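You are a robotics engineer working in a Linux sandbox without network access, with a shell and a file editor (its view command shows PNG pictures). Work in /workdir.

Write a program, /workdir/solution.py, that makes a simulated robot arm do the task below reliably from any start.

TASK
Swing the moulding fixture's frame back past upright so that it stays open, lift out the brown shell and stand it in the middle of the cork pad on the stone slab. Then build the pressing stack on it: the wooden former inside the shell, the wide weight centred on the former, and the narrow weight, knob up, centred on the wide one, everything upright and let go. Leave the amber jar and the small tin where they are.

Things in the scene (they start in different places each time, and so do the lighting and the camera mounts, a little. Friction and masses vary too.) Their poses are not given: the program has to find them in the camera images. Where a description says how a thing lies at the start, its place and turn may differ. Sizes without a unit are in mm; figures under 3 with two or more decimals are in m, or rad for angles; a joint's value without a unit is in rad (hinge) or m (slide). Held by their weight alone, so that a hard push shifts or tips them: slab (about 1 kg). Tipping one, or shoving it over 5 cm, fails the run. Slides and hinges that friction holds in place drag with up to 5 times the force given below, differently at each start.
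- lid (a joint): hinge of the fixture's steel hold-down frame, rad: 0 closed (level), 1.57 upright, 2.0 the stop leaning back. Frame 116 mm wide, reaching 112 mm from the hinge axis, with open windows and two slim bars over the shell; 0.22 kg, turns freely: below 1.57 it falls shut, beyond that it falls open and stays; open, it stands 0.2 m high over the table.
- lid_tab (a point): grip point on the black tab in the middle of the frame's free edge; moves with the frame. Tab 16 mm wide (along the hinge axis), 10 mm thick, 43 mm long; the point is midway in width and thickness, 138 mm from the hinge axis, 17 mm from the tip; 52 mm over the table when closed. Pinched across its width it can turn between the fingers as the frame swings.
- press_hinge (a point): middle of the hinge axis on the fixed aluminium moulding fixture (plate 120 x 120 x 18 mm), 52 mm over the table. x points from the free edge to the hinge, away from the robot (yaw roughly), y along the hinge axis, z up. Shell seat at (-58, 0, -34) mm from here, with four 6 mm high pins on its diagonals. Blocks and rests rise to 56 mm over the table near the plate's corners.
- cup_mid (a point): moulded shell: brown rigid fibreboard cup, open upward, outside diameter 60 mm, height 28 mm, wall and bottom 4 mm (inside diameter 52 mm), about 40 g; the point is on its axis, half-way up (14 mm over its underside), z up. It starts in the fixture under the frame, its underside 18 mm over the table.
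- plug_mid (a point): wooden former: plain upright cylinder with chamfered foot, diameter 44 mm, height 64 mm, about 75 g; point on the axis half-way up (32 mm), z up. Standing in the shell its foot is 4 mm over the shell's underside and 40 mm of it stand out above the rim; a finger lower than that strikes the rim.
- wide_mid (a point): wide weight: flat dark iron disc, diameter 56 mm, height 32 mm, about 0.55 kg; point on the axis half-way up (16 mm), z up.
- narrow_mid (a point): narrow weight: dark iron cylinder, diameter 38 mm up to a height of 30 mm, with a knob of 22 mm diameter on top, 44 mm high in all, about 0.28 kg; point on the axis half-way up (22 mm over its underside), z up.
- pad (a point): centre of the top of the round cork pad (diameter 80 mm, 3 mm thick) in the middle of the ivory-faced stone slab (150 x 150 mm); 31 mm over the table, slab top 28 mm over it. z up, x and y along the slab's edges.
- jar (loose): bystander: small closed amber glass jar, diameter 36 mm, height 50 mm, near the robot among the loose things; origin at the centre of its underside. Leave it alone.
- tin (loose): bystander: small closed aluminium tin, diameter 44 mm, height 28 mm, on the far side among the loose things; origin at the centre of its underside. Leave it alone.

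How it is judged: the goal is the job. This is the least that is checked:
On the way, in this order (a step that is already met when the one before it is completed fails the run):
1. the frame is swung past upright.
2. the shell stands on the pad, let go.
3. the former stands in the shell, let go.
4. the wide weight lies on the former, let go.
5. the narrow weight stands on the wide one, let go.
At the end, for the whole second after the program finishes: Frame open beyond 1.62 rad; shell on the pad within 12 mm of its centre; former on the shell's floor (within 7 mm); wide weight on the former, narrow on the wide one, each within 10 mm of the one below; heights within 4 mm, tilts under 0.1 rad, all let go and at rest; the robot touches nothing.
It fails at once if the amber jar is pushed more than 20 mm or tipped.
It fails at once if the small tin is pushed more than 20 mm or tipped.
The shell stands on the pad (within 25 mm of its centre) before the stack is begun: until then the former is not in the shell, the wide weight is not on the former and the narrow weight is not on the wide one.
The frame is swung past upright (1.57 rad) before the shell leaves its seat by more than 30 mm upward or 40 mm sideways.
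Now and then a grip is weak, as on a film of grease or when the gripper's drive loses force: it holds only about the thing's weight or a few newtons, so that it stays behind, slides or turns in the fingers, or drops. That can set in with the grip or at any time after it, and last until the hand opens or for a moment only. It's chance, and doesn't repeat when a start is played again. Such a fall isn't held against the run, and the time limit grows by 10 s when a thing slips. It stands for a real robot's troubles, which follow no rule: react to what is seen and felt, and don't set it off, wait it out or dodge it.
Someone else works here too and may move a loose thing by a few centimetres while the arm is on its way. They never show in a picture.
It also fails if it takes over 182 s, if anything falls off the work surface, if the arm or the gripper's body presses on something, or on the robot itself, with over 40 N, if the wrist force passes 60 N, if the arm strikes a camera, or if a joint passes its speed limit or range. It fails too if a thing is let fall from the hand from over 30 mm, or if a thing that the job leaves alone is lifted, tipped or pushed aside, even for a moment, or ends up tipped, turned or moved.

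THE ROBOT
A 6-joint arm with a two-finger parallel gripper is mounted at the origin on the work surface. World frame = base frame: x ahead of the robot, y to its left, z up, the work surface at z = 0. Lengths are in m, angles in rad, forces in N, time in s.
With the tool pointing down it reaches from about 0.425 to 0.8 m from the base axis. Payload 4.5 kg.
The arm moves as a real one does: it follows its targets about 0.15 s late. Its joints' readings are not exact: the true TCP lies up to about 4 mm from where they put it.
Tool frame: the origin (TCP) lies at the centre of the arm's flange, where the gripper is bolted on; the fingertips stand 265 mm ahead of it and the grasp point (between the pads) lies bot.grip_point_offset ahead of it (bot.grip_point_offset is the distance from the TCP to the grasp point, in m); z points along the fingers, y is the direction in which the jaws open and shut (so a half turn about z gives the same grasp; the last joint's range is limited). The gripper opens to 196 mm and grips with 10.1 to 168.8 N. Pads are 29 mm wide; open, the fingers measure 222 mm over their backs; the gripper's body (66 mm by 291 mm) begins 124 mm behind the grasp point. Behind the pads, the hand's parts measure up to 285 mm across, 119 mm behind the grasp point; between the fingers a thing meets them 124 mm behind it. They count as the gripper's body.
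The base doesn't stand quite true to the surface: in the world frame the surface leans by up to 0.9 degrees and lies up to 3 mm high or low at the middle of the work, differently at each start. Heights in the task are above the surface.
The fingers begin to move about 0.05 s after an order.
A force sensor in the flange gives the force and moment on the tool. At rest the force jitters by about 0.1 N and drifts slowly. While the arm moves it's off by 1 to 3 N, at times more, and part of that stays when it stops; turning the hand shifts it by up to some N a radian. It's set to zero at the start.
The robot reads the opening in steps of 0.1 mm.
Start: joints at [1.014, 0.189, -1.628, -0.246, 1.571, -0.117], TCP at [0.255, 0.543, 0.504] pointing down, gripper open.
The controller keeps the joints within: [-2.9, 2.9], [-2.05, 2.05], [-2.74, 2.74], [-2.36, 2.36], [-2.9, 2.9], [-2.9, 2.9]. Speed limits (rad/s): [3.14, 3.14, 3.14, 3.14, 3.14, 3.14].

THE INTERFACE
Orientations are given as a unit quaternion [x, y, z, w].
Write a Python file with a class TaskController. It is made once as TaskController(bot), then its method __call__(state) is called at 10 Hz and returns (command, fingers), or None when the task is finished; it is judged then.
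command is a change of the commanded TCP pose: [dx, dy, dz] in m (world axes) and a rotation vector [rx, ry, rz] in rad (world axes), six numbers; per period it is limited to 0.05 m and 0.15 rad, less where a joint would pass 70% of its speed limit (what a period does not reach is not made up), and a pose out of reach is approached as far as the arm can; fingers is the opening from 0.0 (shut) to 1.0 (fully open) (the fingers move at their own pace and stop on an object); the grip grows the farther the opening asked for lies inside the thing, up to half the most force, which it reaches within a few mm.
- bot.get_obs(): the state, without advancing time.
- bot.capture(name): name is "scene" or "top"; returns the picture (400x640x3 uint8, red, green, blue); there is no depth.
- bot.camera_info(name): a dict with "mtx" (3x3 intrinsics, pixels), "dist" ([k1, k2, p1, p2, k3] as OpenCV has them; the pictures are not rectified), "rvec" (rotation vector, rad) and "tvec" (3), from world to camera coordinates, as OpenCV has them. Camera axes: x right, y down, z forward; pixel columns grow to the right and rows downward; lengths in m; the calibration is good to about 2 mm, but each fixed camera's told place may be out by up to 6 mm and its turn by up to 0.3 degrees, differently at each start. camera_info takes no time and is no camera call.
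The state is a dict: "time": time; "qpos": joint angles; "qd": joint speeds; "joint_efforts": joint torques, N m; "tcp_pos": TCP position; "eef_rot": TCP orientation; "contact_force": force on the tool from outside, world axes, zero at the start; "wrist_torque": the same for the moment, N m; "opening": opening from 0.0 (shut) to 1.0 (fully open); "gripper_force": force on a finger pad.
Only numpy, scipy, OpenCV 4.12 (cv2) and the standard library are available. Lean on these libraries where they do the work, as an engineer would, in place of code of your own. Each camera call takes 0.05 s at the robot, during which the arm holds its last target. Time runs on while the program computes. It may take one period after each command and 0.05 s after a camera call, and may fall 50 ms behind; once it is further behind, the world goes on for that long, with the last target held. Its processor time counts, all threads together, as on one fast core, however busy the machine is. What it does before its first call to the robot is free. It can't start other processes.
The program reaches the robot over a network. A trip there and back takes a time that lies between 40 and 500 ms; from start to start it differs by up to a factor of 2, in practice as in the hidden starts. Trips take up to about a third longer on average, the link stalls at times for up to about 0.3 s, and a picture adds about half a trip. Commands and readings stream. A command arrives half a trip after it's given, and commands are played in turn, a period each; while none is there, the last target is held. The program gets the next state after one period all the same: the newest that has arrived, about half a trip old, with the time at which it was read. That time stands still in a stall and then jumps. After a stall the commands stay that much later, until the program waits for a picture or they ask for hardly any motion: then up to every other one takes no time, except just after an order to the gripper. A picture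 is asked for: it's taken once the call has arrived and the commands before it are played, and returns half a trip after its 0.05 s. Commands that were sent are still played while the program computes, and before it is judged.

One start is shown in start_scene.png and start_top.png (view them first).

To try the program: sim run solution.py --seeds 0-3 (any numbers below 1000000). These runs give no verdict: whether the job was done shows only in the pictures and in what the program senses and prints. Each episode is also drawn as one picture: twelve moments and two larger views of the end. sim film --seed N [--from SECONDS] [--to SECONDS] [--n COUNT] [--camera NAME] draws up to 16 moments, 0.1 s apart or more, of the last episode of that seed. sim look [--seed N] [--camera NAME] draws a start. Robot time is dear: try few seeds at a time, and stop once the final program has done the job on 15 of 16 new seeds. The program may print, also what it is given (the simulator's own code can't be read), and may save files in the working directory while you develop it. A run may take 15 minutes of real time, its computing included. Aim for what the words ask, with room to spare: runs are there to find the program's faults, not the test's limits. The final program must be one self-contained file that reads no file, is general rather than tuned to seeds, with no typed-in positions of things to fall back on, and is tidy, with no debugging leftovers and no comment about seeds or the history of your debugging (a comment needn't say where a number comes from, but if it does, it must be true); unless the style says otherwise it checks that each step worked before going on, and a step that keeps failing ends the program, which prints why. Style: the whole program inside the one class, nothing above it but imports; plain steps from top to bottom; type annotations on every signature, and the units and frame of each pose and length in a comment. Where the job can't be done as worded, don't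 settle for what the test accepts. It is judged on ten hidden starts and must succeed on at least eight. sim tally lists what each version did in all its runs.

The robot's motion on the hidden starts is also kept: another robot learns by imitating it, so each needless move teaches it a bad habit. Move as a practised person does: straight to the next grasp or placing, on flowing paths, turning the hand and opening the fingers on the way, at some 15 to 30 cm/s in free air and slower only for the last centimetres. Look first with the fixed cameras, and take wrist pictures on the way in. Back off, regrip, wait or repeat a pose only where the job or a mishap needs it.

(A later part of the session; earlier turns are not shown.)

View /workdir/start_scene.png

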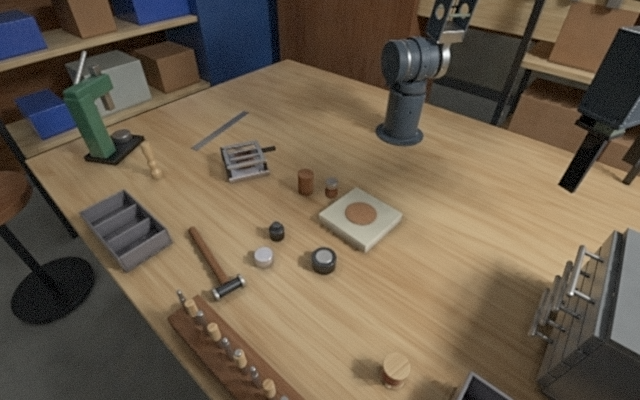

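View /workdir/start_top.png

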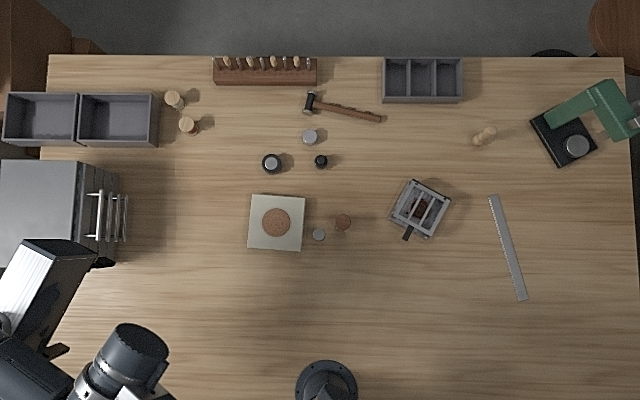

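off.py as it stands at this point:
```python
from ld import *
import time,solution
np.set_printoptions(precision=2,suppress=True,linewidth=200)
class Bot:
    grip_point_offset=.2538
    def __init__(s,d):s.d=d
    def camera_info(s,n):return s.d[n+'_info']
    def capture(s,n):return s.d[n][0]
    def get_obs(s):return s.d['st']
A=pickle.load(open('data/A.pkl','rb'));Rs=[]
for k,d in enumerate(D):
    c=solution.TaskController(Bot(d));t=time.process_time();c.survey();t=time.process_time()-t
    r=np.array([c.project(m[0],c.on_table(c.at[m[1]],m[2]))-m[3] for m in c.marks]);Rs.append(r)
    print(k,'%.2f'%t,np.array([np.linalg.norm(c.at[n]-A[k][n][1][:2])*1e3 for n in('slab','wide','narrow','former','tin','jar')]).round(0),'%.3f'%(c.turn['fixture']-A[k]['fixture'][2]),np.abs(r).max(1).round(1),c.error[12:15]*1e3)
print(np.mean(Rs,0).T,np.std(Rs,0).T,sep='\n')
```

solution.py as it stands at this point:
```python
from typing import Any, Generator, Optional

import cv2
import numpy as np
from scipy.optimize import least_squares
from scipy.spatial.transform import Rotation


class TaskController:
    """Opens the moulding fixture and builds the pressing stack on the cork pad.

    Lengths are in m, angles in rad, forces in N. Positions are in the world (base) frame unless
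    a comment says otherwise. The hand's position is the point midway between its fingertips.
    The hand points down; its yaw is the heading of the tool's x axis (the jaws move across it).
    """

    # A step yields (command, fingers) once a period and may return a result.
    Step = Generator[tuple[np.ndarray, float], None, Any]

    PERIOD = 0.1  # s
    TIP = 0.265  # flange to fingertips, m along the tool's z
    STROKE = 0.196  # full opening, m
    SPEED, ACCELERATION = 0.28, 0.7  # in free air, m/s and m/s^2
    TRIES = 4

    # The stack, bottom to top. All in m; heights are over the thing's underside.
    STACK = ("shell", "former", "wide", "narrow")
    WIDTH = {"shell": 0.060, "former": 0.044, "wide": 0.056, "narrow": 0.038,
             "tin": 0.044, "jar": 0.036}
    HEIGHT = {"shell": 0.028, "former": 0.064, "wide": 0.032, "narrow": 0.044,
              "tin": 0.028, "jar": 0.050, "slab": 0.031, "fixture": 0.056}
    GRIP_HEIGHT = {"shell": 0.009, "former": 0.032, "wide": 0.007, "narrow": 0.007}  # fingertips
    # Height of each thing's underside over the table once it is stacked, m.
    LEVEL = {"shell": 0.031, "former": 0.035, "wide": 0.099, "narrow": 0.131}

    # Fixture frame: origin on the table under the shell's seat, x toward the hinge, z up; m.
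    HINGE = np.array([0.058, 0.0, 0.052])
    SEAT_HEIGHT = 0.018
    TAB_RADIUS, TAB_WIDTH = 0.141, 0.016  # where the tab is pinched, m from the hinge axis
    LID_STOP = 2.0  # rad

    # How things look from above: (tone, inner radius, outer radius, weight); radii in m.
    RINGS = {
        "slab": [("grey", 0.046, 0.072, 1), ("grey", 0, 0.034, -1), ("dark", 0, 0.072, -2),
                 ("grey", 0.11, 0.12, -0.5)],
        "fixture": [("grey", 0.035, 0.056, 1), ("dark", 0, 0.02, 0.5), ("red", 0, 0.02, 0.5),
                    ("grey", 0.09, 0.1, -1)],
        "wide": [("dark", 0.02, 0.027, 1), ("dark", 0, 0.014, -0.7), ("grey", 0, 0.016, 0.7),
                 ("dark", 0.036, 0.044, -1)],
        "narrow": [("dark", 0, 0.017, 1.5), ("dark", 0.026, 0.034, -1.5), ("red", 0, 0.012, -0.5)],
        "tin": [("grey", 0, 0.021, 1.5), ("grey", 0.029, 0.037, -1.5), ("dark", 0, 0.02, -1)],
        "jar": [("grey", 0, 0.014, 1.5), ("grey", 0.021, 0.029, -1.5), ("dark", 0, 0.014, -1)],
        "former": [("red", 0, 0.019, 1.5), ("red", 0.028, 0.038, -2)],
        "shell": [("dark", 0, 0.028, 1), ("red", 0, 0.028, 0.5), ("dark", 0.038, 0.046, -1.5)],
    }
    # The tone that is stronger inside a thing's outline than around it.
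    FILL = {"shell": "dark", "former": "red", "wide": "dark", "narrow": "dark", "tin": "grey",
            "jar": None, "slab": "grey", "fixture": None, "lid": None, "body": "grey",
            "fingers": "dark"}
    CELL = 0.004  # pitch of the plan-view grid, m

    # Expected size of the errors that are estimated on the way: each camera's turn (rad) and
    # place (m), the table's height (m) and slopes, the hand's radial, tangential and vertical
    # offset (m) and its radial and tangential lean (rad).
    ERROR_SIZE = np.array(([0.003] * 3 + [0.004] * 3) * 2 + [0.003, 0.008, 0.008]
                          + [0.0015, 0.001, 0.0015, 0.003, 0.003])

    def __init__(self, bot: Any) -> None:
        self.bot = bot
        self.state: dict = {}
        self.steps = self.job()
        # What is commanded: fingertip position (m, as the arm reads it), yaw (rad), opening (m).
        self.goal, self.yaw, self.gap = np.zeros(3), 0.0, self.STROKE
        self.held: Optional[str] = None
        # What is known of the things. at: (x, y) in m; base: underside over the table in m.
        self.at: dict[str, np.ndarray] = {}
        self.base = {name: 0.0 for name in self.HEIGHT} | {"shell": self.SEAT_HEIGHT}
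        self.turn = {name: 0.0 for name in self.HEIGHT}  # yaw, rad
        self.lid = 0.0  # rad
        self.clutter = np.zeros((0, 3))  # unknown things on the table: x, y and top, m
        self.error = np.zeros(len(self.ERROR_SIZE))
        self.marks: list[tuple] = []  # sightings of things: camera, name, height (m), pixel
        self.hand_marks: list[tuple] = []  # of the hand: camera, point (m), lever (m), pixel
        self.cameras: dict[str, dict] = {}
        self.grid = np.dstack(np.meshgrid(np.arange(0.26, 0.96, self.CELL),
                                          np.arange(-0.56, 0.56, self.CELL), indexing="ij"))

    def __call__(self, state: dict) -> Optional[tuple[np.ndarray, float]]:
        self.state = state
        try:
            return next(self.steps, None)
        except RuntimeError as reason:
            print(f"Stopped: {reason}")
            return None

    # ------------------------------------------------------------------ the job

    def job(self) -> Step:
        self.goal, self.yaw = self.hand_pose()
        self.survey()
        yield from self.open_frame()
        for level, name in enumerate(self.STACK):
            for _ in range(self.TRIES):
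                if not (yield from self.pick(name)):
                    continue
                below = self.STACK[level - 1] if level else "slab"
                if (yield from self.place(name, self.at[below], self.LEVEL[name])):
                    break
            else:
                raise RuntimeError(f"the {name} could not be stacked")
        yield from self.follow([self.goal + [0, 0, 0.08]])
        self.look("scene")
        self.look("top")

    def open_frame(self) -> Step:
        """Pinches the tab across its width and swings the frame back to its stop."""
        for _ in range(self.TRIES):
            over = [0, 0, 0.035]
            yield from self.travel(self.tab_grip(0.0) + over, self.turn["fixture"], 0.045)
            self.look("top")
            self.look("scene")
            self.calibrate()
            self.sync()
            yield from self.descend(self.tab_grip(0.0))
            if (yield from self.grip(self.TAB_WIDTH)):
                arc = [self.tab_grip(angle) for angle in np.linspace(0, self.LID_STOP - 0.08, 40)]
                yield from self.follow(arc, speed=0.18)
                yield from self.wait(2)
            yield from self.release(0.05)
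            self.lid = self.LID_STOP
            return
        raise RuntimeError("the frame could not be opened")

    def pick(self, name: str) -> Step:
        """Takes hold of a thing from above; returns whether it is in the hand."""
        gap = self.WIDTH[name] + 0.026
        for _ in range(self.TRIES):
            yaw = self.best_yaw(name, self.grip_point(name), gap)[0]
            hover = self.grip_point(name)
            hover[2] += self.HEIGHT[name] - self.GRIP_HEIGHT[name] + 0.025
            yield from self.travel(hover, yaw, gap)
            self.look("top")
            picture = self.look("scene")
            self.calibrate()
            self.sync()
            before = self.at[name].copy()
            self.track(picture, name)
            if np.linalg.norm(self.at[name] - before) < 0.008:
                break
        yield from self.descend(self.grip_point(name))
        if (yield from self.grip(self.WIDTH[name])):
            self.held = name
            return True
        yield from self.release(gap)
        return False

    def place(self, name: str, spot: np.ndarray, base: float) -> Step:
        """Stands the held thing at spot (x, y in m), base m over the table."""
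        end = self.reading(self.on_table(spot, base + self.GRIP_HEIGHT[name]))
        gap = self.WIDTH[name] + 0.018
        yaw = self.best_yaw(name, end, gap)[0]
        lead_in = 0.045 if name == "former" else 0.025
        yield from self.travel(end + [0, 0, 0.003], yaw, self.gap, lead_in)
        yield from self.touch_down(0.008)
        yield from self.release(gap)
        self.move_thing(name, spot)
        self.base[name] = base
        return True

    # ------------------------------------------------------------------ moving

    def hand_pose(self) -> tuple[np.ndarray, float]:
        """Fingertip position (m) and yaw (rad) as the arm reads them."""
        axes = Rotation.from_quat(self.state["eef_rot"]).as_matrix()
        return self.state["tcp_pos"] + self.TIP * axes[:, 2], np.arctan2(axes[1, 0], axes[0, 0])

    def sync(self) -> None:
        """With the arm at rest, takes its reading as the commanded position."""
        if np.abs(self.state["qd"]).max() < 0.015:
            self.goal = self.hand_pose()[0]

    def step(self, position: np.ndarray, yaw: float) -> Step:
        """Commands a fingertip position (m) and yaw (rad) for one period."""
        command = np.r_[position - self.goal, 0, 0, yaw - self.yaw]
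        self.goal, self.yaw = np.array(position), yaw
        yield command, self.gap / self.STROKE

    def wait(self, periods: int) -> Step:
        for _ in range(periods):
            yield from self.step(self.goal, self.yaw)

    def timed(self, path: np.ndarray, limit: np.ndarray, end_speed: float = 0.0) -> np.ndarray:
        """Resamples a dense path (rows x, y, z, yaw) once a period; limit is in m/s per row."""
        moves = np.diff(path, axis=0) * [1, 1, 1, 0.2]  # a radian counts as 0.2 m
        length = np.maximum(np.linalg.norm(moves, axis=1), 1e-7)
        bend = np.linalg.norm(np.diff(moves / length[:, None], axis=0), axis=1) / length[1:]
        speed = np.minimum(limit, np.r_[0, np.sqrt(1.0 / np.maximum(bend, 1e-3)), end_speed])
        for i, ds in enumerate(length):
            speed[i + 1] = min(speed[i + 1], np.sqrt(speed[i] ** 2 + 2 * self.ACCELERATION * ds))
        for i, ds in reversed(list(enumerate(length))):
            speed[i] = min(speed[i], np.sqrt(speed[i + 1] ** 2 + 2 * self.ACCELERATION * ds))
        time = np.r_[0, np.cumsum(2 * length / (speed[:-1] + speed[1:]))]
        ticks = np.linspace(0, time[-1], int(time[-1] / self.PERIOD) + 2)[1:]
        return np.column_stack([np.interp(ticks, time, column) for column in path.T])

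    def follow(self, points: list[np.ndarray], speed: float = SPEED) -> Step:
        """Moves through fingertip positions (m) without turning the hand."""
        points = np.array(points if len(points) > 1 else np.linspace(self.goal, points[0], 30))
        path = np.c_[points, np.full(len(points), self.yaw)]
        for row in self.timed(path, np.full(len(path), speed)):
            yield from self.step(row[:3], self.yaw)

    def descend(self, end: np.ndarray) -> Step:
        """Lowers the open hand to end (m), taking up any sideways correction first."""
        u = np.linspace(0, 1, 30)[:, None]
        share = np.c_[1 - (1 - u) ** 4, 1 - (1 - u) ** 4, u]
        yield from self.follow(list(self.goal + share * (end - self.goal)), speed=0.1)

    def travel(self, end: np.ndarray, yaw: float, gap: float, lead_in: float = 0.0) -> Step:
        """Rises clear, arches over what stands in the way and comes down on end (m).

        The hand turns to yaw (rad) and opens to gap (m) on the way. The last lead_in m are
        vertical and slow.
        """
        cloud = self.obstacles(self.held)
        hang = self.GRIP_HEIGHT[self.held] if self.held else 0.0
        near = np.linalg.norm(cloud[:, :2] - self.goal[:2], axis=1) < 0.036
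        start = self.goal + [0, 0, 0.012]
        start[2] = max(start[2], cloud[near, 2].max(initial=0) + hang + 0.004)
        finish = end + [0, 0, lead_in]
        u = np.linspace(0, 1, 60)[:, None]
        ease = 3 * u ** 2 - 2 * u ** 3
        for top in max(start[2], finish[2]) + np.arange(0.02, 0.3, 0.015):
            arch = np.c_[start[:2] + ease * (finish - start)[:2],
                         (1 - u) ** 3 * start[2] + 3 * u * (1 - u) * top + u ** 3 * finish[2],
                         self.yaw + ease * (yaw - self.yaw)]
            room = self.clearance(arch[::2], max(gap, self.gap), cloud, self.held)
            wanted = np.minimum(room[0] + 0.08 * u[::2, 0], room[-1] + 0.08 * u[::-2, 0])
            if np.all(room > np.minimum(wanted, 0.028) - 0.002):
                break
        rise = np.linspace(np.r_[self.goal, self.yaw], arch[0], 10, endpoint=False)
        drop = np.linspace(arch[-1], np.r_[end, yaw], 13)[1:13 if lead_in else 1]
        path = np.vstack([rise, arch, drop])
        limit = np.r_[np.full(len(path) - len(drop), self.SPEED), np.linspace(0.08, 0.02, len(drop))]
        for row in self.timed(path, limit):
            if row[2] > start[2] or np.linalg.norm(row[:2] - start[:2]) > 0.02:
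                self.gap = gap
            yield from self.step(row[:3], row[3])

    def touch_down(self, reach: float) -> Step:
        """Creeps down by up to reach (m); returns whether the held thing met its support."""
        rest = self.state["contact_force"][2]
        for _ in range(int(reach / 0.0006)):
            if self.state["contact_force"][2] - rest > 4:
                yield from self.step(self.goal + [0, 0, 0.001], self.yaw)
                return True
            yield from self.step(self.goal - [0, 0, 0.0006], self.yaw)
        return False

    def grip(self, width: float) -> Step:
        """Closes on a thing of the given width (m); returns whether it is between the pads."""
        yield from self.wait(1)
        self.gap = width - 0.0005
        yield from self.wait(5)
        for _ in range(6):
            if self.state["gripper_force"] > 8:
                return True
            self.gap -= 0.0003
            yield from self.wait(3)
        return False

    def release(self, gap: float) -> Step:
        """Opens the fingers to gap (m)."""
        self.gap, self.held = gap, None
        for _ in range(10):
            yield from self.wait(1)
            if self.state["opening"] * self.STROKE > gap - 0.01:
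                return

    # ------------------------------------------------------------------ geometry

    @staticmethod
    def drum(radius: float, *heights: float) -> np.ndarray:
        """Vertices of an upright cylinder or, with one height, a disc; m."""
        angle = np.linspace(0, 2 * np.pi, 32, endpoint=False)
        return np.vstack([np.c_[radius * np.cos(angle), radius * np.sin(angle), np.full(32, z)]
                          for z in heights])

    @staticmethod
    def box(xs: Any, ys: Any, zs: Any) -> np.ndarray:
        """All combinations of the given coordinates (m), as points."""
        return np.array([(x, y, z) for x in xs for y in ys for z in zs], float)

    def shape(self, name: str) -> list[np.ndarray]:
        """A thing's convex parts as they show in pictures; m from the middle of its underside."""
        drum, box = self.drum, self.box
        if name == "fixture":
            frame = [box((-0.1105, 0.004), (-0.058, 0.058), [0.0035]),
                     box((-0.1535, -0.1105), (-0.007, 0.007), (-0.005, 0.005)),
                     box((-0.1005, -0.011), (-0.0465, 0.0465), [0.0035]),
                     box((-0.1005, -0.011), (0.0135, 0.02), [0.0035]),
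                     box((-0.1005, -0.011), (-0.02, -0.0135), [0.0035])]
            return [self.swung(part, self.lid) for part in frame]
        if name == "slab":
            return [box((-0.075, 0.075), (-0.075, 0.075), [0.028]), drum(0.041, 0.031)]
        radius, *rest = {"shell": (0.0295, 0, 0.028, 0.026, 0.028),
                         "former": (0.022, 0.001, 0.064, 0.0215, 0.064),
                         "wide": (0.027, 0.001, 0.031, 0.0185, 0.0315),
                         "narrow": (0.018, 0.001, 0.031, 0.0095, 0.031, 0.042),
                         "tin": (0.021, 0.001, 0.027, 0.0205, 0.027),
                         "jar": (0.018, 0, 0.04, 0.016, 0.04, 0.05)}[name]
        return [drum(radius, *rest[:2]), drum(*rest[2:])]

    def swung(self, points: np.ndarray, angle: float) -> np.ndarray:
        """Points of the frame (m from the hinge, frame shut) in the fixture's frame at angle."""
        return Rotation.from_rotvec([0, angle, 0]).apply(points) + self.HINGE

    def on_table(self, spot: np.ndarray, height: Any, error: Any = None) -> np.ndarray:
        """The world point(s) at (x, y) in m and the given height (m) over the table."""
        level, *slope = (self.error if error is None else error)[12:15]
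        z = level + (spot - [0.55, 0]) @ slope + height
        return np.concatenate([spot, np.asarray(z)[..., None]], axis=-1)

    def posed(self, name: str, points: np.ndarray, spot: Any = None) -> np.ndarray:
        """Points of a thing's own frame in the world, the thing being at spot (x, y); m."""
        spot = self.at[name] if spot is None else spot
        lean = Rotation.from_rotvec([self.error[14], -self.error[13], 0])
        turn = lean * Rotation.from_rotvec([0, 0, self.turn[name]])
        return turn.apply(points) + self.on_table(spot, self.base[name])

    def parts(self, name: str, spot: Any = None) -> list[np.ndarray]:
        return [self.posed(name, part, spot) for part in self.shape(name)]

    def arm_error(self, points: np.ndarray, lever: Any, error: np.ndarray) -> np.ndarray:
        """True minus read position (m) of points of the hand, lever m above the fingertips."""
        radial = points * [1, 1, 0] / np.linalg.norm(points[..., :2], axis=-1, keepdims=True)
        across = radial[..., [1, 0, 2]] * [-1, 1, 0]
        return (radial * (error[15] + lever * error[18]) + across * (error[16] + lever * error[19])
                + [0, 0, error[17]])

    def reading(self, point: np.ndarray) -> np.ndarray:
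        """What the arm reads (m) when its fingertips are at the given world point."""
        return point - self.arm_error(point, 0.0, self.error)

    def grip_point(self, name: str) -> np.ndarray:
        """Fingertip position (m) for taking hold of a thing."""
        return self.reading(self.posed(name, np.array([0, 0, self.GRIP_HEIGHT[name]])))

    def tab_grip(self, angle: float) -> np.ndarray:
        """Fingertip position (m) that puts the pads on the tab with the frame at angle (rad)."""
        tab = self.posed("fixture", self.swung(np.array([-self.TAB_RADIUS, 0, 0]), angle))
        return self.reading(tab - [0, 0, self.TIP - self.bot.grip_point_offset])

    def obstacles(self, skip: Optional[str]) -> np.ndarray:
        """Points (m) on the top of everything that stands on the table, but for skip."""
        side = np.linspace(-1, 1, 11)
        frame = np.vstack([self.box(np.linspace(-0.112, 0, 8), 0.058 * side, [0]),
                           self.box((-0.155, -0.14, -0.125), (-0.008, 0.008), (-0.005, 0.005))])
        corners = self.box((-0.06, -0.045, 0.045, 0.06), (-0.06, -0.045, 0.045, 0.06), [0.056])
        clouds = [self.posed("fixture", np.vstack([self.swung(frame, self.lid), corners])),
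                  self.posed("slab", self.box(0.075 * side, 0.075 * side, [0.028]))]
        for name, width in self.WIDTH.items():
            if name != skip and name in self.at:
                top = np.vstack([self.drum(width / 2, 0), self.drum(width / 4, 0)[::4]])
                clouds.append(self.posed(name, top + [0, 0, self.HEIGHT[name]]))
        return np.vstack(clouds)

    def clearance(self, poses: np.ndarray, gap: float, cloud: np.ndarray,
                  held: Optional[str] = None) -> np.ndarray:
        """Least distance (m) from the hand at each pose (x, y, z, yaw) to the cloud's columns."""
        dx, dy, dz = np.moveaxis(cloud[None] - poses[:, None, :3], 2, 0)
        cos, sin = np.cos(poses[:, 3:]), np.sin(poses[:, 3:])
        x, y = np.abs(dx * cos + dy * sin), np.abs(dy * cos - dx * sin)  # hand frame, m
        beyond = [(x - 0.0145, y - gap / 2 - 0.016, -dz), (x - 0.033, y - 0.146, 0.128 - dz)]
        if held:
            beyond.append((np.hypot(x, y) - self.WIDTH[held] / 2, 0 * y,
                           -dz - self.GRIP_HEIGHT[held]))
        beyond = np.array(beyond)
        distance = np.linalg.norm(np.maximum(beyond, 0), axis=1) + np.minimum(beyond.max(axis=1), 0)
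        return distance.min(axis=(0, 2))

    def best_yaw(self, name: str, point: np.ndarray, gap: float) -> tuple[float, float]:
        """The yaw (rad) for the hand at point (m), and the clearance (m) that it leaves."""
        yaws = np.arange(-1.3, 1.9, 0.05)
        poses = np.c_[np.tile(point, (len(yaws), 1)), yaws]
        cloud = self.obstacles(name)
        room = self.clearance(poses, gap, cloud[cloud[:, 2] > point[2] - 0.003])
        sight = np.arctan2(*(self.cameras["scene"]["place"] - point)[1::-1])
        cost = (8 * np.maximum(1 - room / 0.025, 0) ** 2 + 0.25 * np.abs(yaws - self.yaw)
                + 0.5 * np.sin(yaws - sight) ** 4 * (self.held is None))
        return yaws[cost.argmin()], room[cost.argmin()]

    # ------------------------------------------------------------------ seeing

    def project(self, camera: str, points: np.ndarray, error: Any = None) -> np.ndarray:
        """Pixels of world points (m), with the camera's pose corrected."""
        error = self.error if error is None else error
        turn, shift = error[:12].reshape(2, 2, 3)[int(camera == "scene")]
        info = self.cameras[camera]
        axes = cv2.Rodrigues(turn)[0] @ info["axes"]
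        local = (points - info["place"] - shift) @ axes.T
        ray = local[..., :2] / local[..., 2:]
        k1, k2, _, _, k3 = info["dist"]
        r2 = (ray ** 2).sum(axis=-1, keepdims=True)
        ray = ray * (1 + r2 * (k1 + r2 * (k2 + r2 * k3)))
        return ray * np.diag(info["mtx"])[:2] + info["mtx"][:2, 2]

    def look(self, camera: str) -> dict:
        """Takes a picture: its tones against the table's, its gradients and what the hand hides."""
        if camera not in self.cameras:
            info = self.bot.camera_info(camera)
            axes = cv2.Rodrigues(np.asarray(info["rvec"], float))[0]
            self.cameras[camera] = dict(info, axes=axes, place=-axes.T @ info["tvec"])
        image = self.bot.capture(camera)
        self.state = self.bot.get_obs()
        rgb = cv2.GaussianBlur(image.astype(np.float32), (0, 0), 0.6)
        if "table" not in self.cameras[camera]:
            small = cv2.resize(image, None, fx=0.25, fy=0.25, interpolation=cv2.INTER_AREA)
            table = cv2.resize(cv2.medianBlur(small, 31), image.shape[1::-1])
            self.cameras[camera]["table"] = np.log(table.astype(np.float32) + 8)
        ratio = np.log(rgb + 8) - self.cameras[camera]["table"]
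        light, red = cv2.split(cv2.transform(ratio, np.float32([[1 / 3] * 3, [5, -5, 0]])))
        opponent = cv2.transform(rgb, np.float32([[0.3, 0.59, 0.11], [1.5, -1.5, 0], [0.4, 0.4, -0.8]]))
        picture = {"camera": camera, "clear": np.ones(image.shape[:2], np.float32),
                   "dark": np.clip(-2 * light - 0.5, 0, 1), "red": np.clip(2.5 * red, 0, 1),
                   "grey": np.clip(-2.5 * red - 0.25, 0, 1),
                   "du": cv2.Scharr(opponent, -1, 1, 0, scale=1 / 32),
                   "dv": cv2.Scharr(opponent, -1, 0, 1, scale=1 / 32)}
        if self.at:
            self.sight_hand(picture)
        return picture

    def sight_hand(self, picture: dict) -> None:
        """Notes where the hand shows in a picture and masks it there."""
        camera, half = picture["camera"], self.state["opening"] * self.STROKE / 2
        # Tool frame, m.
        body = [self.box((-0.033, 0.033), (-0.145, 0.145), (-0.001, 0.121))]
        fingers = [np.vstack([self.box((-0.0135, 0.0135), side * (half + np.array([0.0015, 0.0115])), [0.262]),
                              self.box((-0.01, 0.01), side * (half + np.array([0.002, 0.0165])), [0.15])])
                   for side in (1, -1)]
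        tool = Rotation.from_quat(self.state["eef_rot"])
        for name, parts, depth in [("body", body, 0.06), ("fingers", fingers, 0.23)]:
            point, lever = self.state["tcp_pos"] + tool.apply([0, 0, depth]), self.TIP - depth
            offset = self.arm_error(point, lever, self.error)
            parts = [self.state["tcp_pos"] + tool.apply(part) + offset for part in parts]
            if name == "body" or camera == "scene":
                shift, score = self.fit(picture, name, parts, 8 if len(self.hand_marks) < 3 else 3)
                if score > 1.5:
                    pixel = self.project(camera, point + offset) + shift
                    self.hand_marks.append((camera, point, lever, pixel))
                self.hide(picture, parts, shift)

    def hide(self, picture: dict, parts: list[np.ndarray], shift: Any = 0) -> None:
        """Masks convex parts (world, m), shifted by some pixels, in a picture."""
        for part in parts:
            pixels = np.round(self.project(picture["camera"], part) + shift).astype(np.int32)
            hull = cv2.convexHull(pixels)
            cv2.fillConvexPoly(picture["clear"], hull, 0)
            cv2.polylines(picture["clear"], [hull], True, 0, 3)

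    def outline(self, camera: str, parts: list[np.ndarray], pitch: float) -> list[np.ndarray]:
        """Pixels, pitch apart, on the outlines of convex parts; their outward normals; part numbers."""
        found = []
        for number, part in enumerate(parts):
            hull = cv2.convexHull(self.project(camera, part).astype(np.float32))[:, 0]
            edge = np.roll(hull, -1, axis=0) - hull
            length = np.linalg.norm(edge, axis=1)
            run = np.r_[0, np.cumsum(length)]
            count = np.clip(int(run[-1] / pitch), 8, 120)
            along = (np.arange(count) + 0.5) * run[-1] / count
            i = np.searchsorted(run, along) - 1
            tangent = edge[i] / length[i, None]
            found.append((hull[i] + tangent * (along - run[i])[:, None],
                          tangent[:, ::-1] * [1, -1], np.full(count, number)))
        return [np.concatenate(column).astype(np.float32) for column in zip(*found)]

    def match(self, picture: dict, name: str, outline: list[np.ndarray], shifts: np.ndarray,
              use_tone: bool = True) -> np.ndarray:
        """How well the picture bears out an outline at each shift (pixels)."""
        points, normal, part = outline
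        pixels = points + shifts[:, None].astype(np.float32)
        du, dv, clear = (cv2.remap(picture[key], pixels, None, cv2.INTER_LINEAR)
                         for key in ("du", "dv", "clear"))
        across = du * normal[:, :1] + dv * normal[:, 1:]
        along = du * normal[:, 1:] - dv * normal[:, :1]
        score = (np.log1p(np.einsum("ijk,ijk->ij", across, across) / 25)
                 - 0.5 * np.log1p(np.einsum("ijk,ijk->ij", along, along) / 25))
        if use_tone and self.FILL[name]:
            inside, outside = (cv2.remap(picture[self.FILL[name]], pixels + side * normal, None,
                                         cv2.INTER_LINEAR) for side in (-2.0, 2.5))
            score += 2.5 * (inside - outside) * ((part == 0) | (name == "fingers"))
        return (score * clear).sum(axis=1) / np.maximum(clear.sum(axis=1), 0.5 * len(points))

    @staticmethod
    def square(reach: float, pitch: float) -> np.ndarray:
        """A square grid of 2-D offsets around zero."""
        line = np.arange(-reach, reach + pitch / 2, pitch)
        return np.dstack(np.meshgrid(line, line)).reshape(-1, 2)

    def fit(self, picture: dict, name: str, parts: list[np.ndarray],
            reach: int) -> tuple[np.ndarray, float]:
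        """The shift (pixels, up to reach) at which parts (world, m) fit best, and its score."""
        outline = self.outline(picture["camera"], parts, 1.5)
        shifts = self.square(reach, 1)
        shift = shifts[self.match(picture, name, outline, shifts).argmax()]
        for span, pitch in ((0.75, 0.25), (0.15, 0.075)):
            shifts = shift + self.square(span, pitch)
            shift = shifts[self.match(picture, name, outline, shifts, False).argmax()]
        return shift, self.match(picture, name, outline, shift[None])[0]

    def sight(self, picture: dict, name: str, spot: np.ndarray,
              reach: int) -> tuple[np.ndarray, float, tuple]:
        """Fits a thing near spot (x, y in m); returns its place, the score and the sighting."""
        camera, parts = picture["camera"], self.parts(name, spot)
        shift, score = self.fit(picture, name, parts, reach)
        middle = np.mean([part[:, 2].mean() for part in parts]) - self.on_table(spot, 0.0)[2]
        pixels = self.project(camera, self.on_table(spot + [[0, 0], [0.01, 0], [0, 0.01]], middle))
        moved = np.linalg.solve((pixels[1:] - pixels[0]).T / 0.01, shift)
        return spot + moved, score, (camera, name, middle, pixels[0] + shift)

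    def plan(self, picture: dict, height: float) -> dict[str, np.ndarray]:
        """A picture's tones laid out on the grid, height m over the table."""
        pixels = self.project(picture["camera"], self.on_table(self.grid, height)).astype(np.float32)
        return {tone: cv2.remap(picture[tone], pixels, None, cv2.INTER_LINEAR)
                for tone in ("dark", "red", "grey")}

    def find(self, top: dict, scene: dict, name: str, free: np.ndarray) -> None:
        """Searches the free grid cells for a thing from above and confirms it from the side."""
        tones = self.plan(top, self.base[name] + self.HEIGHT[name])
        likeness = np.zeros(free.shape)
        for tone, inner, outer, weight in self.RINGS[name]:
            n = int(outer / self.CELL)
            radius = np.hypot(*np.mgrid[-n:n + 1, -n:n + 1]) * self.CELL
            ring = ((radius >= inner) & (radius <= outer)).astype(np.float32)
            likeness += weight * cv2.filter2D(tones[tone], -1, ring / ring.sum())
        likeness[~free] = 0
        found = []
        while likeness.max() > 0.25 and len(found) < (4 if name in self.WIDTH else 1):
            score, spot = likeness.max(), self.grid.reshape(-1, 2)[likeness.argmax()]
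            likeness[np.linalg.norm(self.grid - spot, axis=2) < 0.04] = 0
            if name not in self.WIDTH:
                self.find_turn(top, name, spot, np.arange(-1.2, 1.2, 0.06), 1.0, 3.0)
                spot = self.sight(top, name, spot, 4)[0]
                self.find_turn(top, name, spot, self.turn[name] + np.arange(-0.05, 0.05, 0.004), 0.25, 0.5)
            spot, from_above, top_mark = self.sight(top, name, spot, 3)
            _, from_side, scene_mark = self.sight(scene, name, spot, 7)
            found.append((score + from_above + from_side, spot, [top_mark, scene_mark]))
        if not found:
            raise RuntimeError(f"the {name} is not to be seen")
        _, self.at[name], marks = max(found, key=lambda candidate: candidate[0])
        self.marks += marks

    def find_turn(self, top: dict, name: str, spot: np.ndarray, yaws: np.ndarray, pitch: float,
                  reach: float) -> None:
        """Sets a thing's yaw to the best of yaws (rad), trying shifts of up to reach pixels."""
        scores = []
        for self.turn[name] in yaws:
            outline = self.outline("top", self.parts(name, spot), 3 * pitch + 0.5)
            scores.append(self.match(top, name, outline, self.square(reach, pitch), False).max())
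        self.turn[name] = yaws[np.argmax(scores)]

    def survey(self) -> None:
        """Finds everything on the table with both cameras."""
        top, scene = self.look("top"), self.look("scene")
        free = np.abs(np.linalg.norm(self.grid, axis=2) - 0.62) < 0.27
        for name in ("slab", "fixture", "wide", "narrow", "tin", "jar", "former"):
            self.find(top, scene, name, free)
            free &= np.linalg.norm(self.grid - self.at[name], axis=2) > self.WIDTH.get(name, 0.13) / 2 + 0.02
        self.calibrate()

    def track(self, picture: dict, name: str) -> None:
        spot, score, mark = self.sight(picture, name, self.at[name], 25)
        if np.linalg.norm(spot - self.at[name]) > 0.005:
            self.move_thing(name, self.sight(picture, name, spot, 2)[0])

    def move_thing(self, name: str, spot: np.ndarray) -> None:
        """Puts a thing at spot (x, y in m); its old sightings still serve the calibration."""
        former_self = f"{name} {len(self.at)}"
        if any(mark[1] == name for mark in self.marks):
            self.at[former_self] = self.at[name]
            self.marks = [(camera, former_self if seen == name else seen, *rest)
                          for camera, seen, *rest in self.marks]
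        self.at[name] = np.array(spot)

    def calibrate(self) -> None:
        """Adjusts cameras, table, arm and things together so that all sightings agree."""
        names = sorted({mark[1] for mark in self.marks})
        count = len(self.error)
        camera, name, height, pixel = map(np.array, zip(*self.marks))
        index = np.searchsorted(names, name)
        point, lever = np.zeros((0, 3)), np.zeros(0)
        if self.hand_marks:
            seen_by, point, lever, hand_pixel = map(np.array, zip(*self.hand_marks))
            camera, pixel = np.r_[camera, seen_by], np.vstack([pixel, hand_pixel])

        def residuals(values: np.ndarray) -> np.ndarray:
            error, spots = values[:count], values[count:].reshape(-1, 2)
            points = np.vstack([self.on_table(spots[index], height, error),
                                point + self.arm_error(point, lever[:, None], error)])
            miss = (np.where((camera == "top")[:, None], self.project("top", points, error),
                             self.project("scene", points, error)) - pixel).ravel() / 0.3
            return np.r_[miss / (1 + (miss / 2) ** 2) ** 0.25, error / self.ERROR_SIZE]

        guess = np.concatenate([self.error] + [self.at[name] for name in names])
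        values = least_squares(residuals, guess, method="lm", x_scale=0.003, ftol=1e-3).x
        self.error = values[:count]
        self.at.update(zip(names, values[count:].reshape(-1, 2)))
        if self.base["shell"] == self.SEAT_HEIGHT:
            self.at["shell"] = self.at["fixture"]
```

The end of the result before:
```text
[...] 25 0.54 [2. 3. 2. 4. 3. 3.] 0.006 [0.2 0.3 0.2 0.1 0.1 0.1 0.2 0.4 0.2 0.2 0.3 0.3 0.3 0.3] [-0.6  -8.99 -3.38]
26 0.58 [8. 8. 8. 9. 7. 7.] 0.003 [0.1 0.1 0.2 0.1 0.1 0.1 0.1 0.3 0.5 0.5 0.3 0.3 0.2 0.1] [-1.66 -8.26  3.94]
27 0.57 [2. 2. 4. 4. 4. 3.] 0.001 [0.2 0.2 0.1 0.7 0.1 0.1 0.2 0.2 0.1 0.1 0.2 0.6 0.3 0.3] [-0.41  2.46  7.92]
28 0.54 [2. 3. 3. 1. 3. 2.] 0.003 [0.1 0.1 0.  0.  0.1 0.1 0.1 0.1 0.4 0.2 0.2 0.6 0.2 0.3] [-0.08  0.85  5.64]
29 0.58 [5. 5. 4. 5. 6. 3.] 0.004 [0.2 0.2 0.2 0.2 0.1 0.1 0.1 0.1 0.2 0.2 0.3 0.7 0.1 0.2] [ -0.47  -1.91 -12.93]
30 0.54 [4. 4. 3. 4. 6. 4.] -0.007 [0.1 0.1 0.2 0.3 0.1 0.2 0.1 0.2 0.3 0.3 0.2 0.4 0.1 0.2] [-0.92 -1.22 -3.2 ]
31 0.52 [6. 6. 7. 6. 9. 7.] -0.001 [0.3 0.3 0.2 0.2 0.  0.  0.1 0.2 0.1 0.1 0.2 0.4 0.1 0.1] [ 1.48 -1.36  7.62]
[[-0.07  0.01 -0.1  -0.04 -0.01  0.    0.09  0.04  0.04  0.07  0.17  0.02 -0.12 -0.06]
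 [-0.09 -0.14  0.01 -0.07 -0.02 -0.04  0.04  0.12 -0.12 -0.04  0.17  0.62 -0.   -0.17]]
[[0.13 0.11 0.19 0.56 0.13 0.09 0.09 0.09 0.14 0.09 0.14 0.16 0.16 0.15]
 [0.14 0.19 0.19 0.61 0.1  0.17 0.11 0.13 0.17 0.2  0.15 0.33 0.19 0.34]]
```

```bash
cd /workdir; cat > dbg.py <<'E'
exec(open('off.py').read().split('A=pickle')[0])
for k in (6,9,18,5,15,17):
    c=solution.TaskController(Bot(D[k]));o=c.sight
    def s(p,n,sp,r):
        x=o(p,n,sp,r)
        if n=='former':print('  ',p['camera'],x[0],round(x[1],2),end='\n'*(p['camera']=='scene'))
        return x
    c.sight=s;c.survey();print(k,c.at['former'])
T=[]
for k in (6,9,18):
    c=solution.TaskController(Bot(D[k]));t=c.look('top');T.append(np.hstack([D[k]['top'][0][...,::-1],np.dstack([t['grey'],t['dark'],t['red']])*255]))
cv2.imwrite('z.png',np.vstack(T).astype(np.uint8))
E
python3 dbg.py
```

View /workdir/z.png

```text
   top [0.76 0.41] 0.77   scene [0.76 0.41] 0.13
   top [0.37 0.56] 0.73   scene [0.35 0.56] 0.88
   top [0.74 0.02] 0.7   scene [0.75 0.02] 0.73
   top [ 0.72 -0.12] 0.91   scene [ 0.74 -0.11] 0.5
6 [0.38 0.56]
   top [0.74 0.06] 1.43   scene [0.75 0.05] 0.58
   top [0.74 0.38] 1.92   scene [0.73 0.38] 0.53
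   top [ 0.49 -0.  ] 1.59   scene [ 0.48 -0.  ] 2.72
   top [ 0.76 -0.02] 0.54   scene [ 0.76 -0.04] 0.33
9 [ 0.49 -0.  ]
   top [0.77 0.02] 1.64   scene [0.77 0.  ] 0.78
   top [0.69 0.38] 2.08   scene [0.68 0.37] 0.59
   top [0.66 0.17] 2.09   scene [0.66 0.17] 2.0
   top [ 0.74 -0.13] 0.65   scene [ 0.76 -0.12] 0.51
18 [0.66 0.17]
   top [ 0.62 -0.09] 2.38   scene [ 0.62 -0.09] 2.67
   top [ 0.72 -0.07] 0.63   scene [ 0.74 -0.07] 0.54
   top [0.74 0.09] 1.93   scene [0.74 0.07] 0.82
   top [0.73 0.39] 1.05   scene [0.75 0.4 ] 0.22
5 [ 0.63 -0.08]
   top [ 0.53 -0.  ] 1.69   scene [0.54 0.  ] 2.04
   top [0.77 0.08] 1.37   scene [0.78 0.06] 0.65
   top [0.71 0.41] 1.53   scene [0.71 0.39] 0.32
   top [ 0.74 -0.09] 0.81   scene [ 0.76 -0.08] 0.54
15 [ 0.53 -0.  ]
   top [0.47 0.04] 0.94   scene [0.48 0.04] 3.12
   top [ 0.75 -0.09] 0.96   scene [ 0.77 -0.08] 0.28
   top [0.78 0.06] 0.9   scene [0.8  0.07] 0.46
   top [0.7  0.41] 0.7   scene [0.68 0.42] 0.11
17 [0.48 0.04]
```

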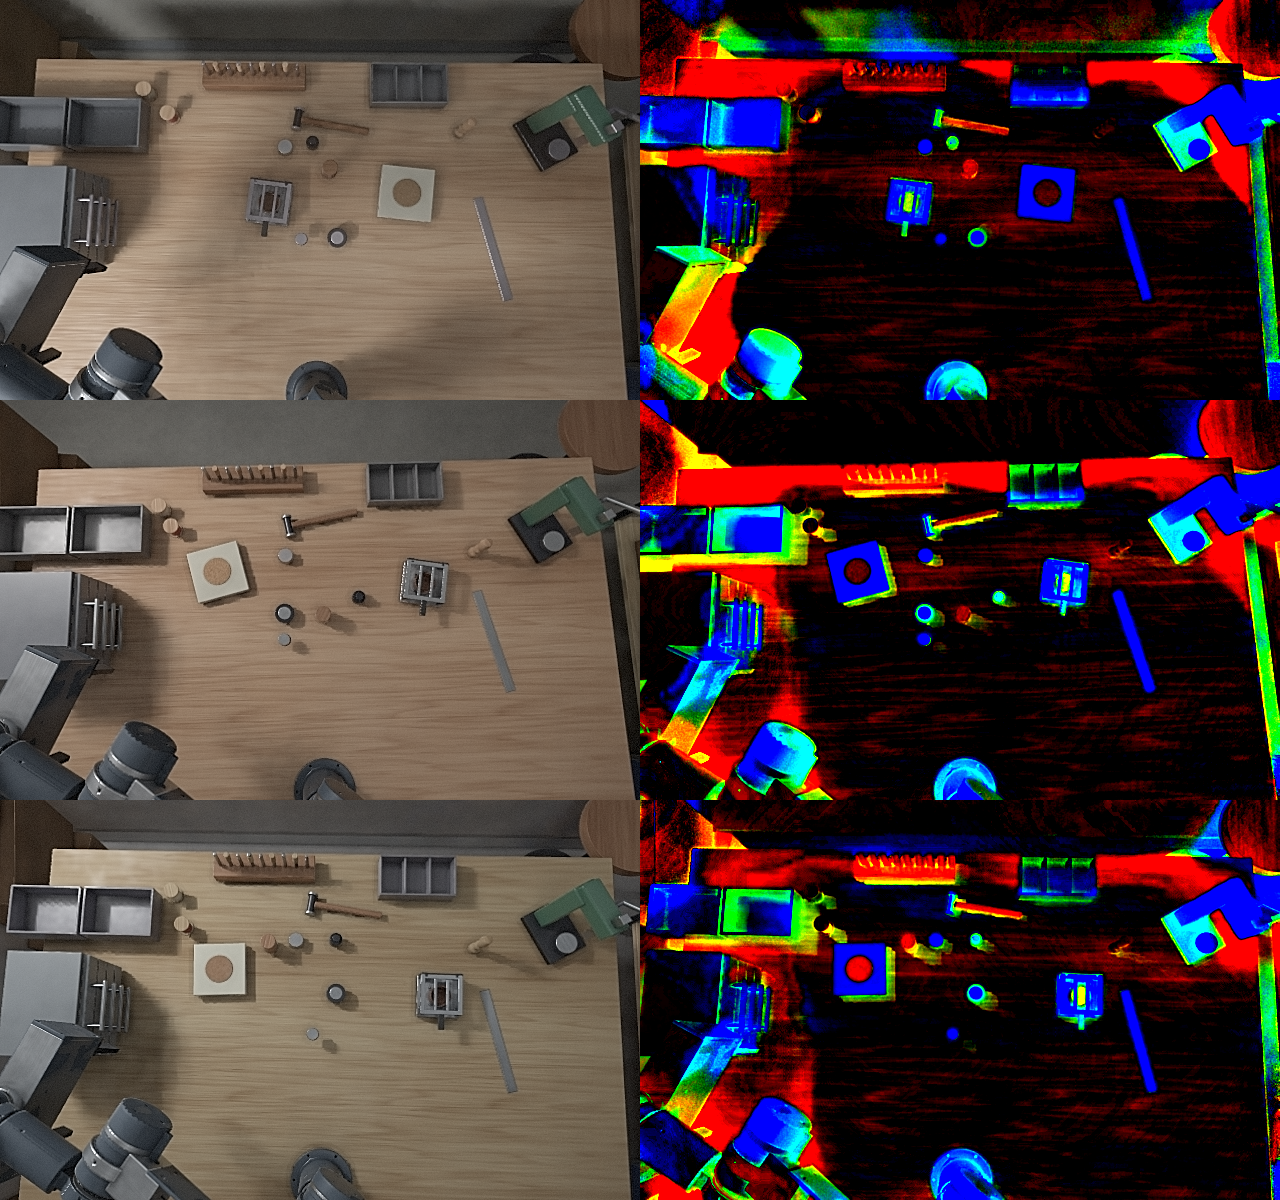

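```bash
cd /workdir; python3 - <<'E'
s=open('solution.py').read()
def rep(a,b):
    global s
    assert s.count(a)==1,a
    s=s.replace(a,b)
rep('''            small = cv2.resize(image, None, fx=0.25, fy=0.25, interpolation=cv2.INTER_AREA)
            table = cv2.resize(cv2.medianBlur(small, 31), image.shape[1::-1])
            self.cameras[camera]["table"] = np.log(table.astype(np.float32) + 8)
''','''            self.cameras[camera]["table"] = np.log(self.bare_table(camera, image) + 8)
''')
rep('''    def sight_hand(''','''    def bare_table(self, camera: str, image: np.ndarray) -> np.ndarray:
        """What the picture would show of the wood with nothing on it."""
        pixels = self.project(camera, self.on_table(self.grid[::4, ::4], 0.0)).astype(np.float32)
        wood = np.median(cv2.remap(image, pixels, None, cv2.INTER_NEAREST), axis=(0, 1))
        small = cv2.resize(image, None, fx=0.25, fy=0.25, interpolation=cv2.INTER_AREA)
        small[np.ptp(np.log((small + 8.0) / (wood + 8)), axis=2) > 0.18] = wood
        return cv2.resize(cv2.medianBlur(small, 31), image.shape[1::-1]).astype(np.float32)

    def sight_hand(''')
rep('''        likeness[~free] = 0
''','''        if name == "former":  # faint from above, but plainly red from the side at every height
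            likeness += 1.5 * cv2.blur(np.minimum(*(self.plan(scene, z)["red"] for z in (0.015, 0.05))), (7, 7)) - 0.5
        likeness[~free] = 0
''')
rep('''        free = np.abs(np.linalg.norm(self.grid, axis=2) - 0.62) < 0.27
''','''        free = np.abs(np.linalg.norm(self.grid, axis=2) - 0.61) < 0.27
''')
rep('''            self.find(top, scene, name, free)
''','''            if name == "jar":
                self.calibrate()
            self.find(top, scene, name, free)
''')
rep('self.sight(scene, name, spot, 7)','self.sight(scene, name, spot, 2 if self.error.any() else 7)')
rep('"fixture": None, "lid": None,','"fixture": "grey",')
rep('(0.018, 0, 0.04, 0.016, 0.04, 0.05)','(0.016, 0.041, 0.05, 0.0155, 0.05)')
rep('"jar": None','"jar": "grey"')
open('solution.py','w').write(s)
E
python3 off.py | cut -c1-130; python3 dbg.py
```

```text
0 0.60 [ 7.  7.  8.  8. 10.  7.] -0.001 [0.2 0.2 0.3 0.3 0.1 0.1 0.1 0.1 0.2 0.1 0.2 0.4 0.2 0.1] [-0.91 -8.01  1.24]
1 0.60 [5. 6. 7. 5. 5. 6.] 0.014 [0.1 0.1 0.2 0.3 0.1 0.1 0.2 0.2 0.2 0.2 0.5 0.3 0.4 0.7] [ 2.19 -2.9  16.23]
2 0.53 [4. 5. 6. 6. 4. 8.] 0.001 [0.2 0.3 0.2 0.3 0.  0.1 0.1 0.2 0.2 0.2 0.3 1.9 0.1 0.1] [-0.09  3.12 16.33]
3 0.43 [3. 4. 2. 4. 3. 4.] 0.001 [0.2 0.2 0.2 0.5 0.1 0.1 0.2 0.3 0.5 0.5 0.5 0.5 0.1 0.1] [-0.24  2.97 16.53]
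4 0.46 [3. 2. 2. 3. 1. 2.] 0.003 [0.1 0.2 0.2 0.3 0.1 0.1 0.2 0.3 0.1 0.1 0.3 0.3 0.1 0.1] [-0.81 11.92  5.34]
5 0.48 [5. 5. 4. 4. 6. 4.] 0.003 [0.2 0.3 0.4 0.3 0.  0.  0.2 0.2 0.4 0.2 0.1 0.1 0.2 0.2] [ 1.18 -9.43 -1.01]
6 0.49 [  4.   3.   2. 120.   5.   3.] -0.004 [0.1 0.1 0.3 0.4 0.1 0.1 0.3 0.2 0.2 0.3 0.3 0.8 0.1 0.1] [-0.04 -3.59  2.29]
7 0.58 [2. 1. 4. 2. 1. 3.] 0.002 [0.1 0.1 0.4 0.8 0.2 0.1 0.2 0.3 0.2 0.2 0.  0.  0.1 0.2] [0.23 2.11 4.55]
8 0.50 [3. 2. 2. 2. 4. 3.] 0.006 [0.1 0.1 0.1 0.  0.1 0.1 0.2 0.4 0.2 0.3 0.1 0.1 0.1 0.2] [-0.6  -4.45  1.05]
9 0.55 [4. 4. 6. 5. 5. 5.] 0.002 [0.3 0.1 0.3 0.8 0.2 0.3 0.2 0.2 0.1 0.1 0.1 0.1 0.1 0.2] [ 0.34 -5.9  -1.03]
10 0.58 [5. 5. 4. 3. 3. 5.] 0.000 [0.1 0.3 0.2 0.3 0.1 0.2 0.3 0.4 0.2 0.2 0.1 0.1 0.4 0.4] [ 0.   -2.91  8.73]
11 0.60 [4. 3. 2. 4. 3. 4.] -0.002 [0.1 0.2 0.1 0.1 0.1 0.1 0.1 0.1 0.1 0.  0.4 0.6 0.1 0. ] [-0.76  5.22 -3.26]
12 0.50 [0. 2. 3. 1. 1. 0.] 0.004 [0.2 0.2 0.1 0.1 0.2 0.3 0.2 0.3 0.2 0.2 0.1 0.2 0.2 0.2] [-0.56 11.61 -7.56]
13 0.57 [4. 5. 6. 4. 5. 3.] 0.007 [0.1 0.1 0.3 0.3 0.2 0.2 0.1 0.1 0.1 0.1 0.1 0.1 0.1 0.1] [ 0.59 -2.62  0.21]
14 0.51 [2. 3. 3. 3. 3. 5.] 0.001 [0.2 0.2 0.3 0.9 0.1 0.1 0.3 0.3 0.1 0.1 0.1 0.1 0.2 0.2] [-0.58 -1.75 -1.13]
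15 0.52 [2. 2. 3. 1. 4. 4.] 0.000 [0.2 0.4 0.1 0.1 0.1 0.1 0.1 0.1 0.1 0.1 0.2 0.4 0.2 0.2] [-0.59  3.73 13.21]
16 0.47 [6. 4. 4. 4. 4. 5.] 0.000 [0.1 0.1 0.2 0.2 0.1 0.1 0.2 0.3 0.1 0.1 0.1 0.1 0.2 1.3] [-1.76  2.51 -7.63]
17 0.58 [8. 7. 5. 6. 7. 7.] 0.004 [0.1 0.1 0.5 0.3 0.2 0.2 0.1 0.1 0.3 0.2 0.2 0.4 0.2 0.3] [-0.36  8.83 10.13]
18 0.56 [2. 3. 3. 3. 1. 2.] 0.001 [0.2 0.2 0.4 3.2 0.4 0.4 0.3 0.2 0.3 0.2 0.2 0.3 0.5 0.3] [-0.19 10.6  -8.83]
19 0.56 [2. 3. 3. 3. 3. 2.] 0.003 [0.2 0.3 0.1 0.6 0.  0.  0.1 0.2 0.  0.  0.2 0.4 0.1 0.2] [1.26 2.46 6.26]
20 0.49 [1. 1. 1. 3. 1. 1.] -0.002 [0.2 0.2 0.3 0.3 0.2 0.2 0.2 0.2 0.3 0.2 0.1 0.2 0.4 0.4] [ 0.09  4.41 -8.56]
21 0.51 [4. 5. 5. 6. 6. 4.] -0.002 [0.1 0.1 0.1 0.1 0.2 0.2 0.1 0.1 0.2 0.2 0.1 0.1 0.3 0.6] [ 1.31 -4.78 -0.11]
22 0.57 [4. 4. 4. 5. 5. 3.] 0.003 [0.1 0.  0.1 0.2 0.1 0.1 0.1 0.1 0.2 0.3 0.4 0.4 0.2 0.2] [ -0.55 -10.92  -7.28]
23 0.67 [4. 5. 5. 5. 6. 6.] 0.000 [0.2 0.1 0.3 0.7 0.1 0.1 0.2 0.1 0.2 0.2 0.4 0.3 0.2 0.2] [0.23 1.26 4.02]
24 0.67 [5. 6. 5. 4. 6. 4.] -0.004 [0.1 0.1 0.2 0.1 0.2 0.3 0.1 0.3 0.1 0.1 0.3 0.5 0.  0.1] [-0.11  6.71 -6.7 ]
25 0.65 [2. 3. 1. 4. 3. 6.] 0.006 [0.1 0.3 0.2 0.2 0.2 0.1 0.2 0.4 0.2 0.2 0.3 0.4 0.2 0.3] [-0.75 -9.98 -4.7 ]
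26 0.48 [ 7.  6.  6.  8.  5. 10.] 0.003 [0.  0.1 0.2 0.2 0.1 0.1 0.1 0.4 0.4 0.5 0.2 0.2 0.3 0.1] [-2.02 -2.99 -1.33]
27 0.50 [3. 3. 5. 4. 4. 4.] 0.001 [0.1 0.1 0.1 0.5 0.1 0.1 0.2 0.3 0.1 0.1 0.2 0.3 0.3 0.3] [-0.52  8.01  6.27]
28 0.53 [2. 3. 3. 1. 2. 1.] 0.003 [0.1 0.1 0.1 0.1 0.1 0.1 0.1 0.1 0.3 0.2 0.2 0.2 0.2 0.2] [-0.04  1.86  5.22]
29 0.50 [5. 4. 4. 5. 6. 4.] 0.000 [0.2 0.2 0.2 0.1 0.1 0.1 0.1 0.1 0.2 0.1 0.2 0.5 0.1 0.1] [ -0.62  -0.08 -12.21]
30 0.52 [4. 4. 3. 4. 7. 6.] -0.007 [0.1 0.1 0.1 0.1 0.  0.1 0.1 0.3 0.3 0.2 0.2 0.5 0.2 0.1] [-0.81  5.58 -5.04]
31 0.48 [6. 6. 7. 5. 9. 6.] -0.001 [0.3 0.3 0.2 0.2 0.  0.  0.1 0.2 0.1 0.1 0.1 0.3 0.1 0.1] [1.57 0.11 6.71]
[[-0.06 -0.   -0.07 -0.08  0.03 -0.01  0.12  0.03  0.04  0.07  0.04  0.07 -0.09 -0.06]
 [-0.05 -0.09  0.11  0.05  0.04  0.06  0.08  0.2  -0.12 -0.05 -0.06 -0.12  0.02 -0.11]]
[[0.13 0.09 0.15 0.59 0.12 0.08 0.09 0.09 0.15 0.09 0.2  0.21 0.16 0.16]
 [0.09 0.16 0.18 0.63 0.09 0.15 0.1  0.13 0.16 0.18 0.15 0.42 0.15 0.29]]
   top [ 0.62 -0.03] 1.61   scene [ 0.62 -0.03] 2.98
   top [0.76 0.03] 0.66   scene [0.75 0.03] 0.66
   top [ 0.74 -0.09] 0.2   scene [ 0.75 -0.08] 0.82
   top [ 0.77 -0.03] 0.29   scene [ 0.77 -0.04] 0.39
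6 [ 0.62 -0.03]
   top [ 0.49 -0.  ] 1.58   scene [ 0.49 -0.  ] 2.75
   top [ 0.61 -0.53] 0.5   scene [ 0.61 -0.51] 0.43
   top [ 0.65 -0.45] 0.63   scene [ 0.65 -0.46] 0.34
   top [0.73 0.38] 1.74   scene [0.73 0.38] 0.5
9 [ 0.49 -0.  ]
   top [0.66 0.17] 2.13   scene [0.66 0.17] 2.11
   top [0.79 0.03] 1.69   scene [0.79 0.03] 0.56
   top [ 0.74 -0.13] 0.71   scene [ 0.75 -0.13] 0.08
   top [ 0.77 -0.1 ] 0.41   scene [ 0.77 -0.09] 0.69
18 [0.66 0.17]
   top [ 0.63 -0.08] 2.42   scene [ 0.63 -0.08] 2.65
   top [ 0.73 -0.07] 0.71   scene [ 0.74 -0.06] 0.31
   top [0.87 0.07] 0.95   scene [0.87 0.07] 0.71
5 [ 0.63 -0.08]
   top [ 0.53 -0.  ] 1.71   scene [ 0.53 -0.  ] 2.09
   top [0.77 0.07] 1.1   scene [0.78 0.06] 0.64
   top [0.7 0.4] 1.51   scene [0.71 0.4 ] 0.25
   top [ 0.74 -0.08] 0.83   scene [ 0.75 -0.09] 0.18
15 [ 0.53 -0.  ]
   top [0.48 0.04] 0.99   scene [0.48 0.04] 3.07
   top [0.51 0.05] 0.31   scene [0.52 0.06] 0.61
   top [ 0.8  -0.05] 0.37   scene [ 0.79 -0.05] 1.06
   top [0.81 0.01] 0.37   scene [0.81 0.01] 0.53
17 [0.48 0.04]
```

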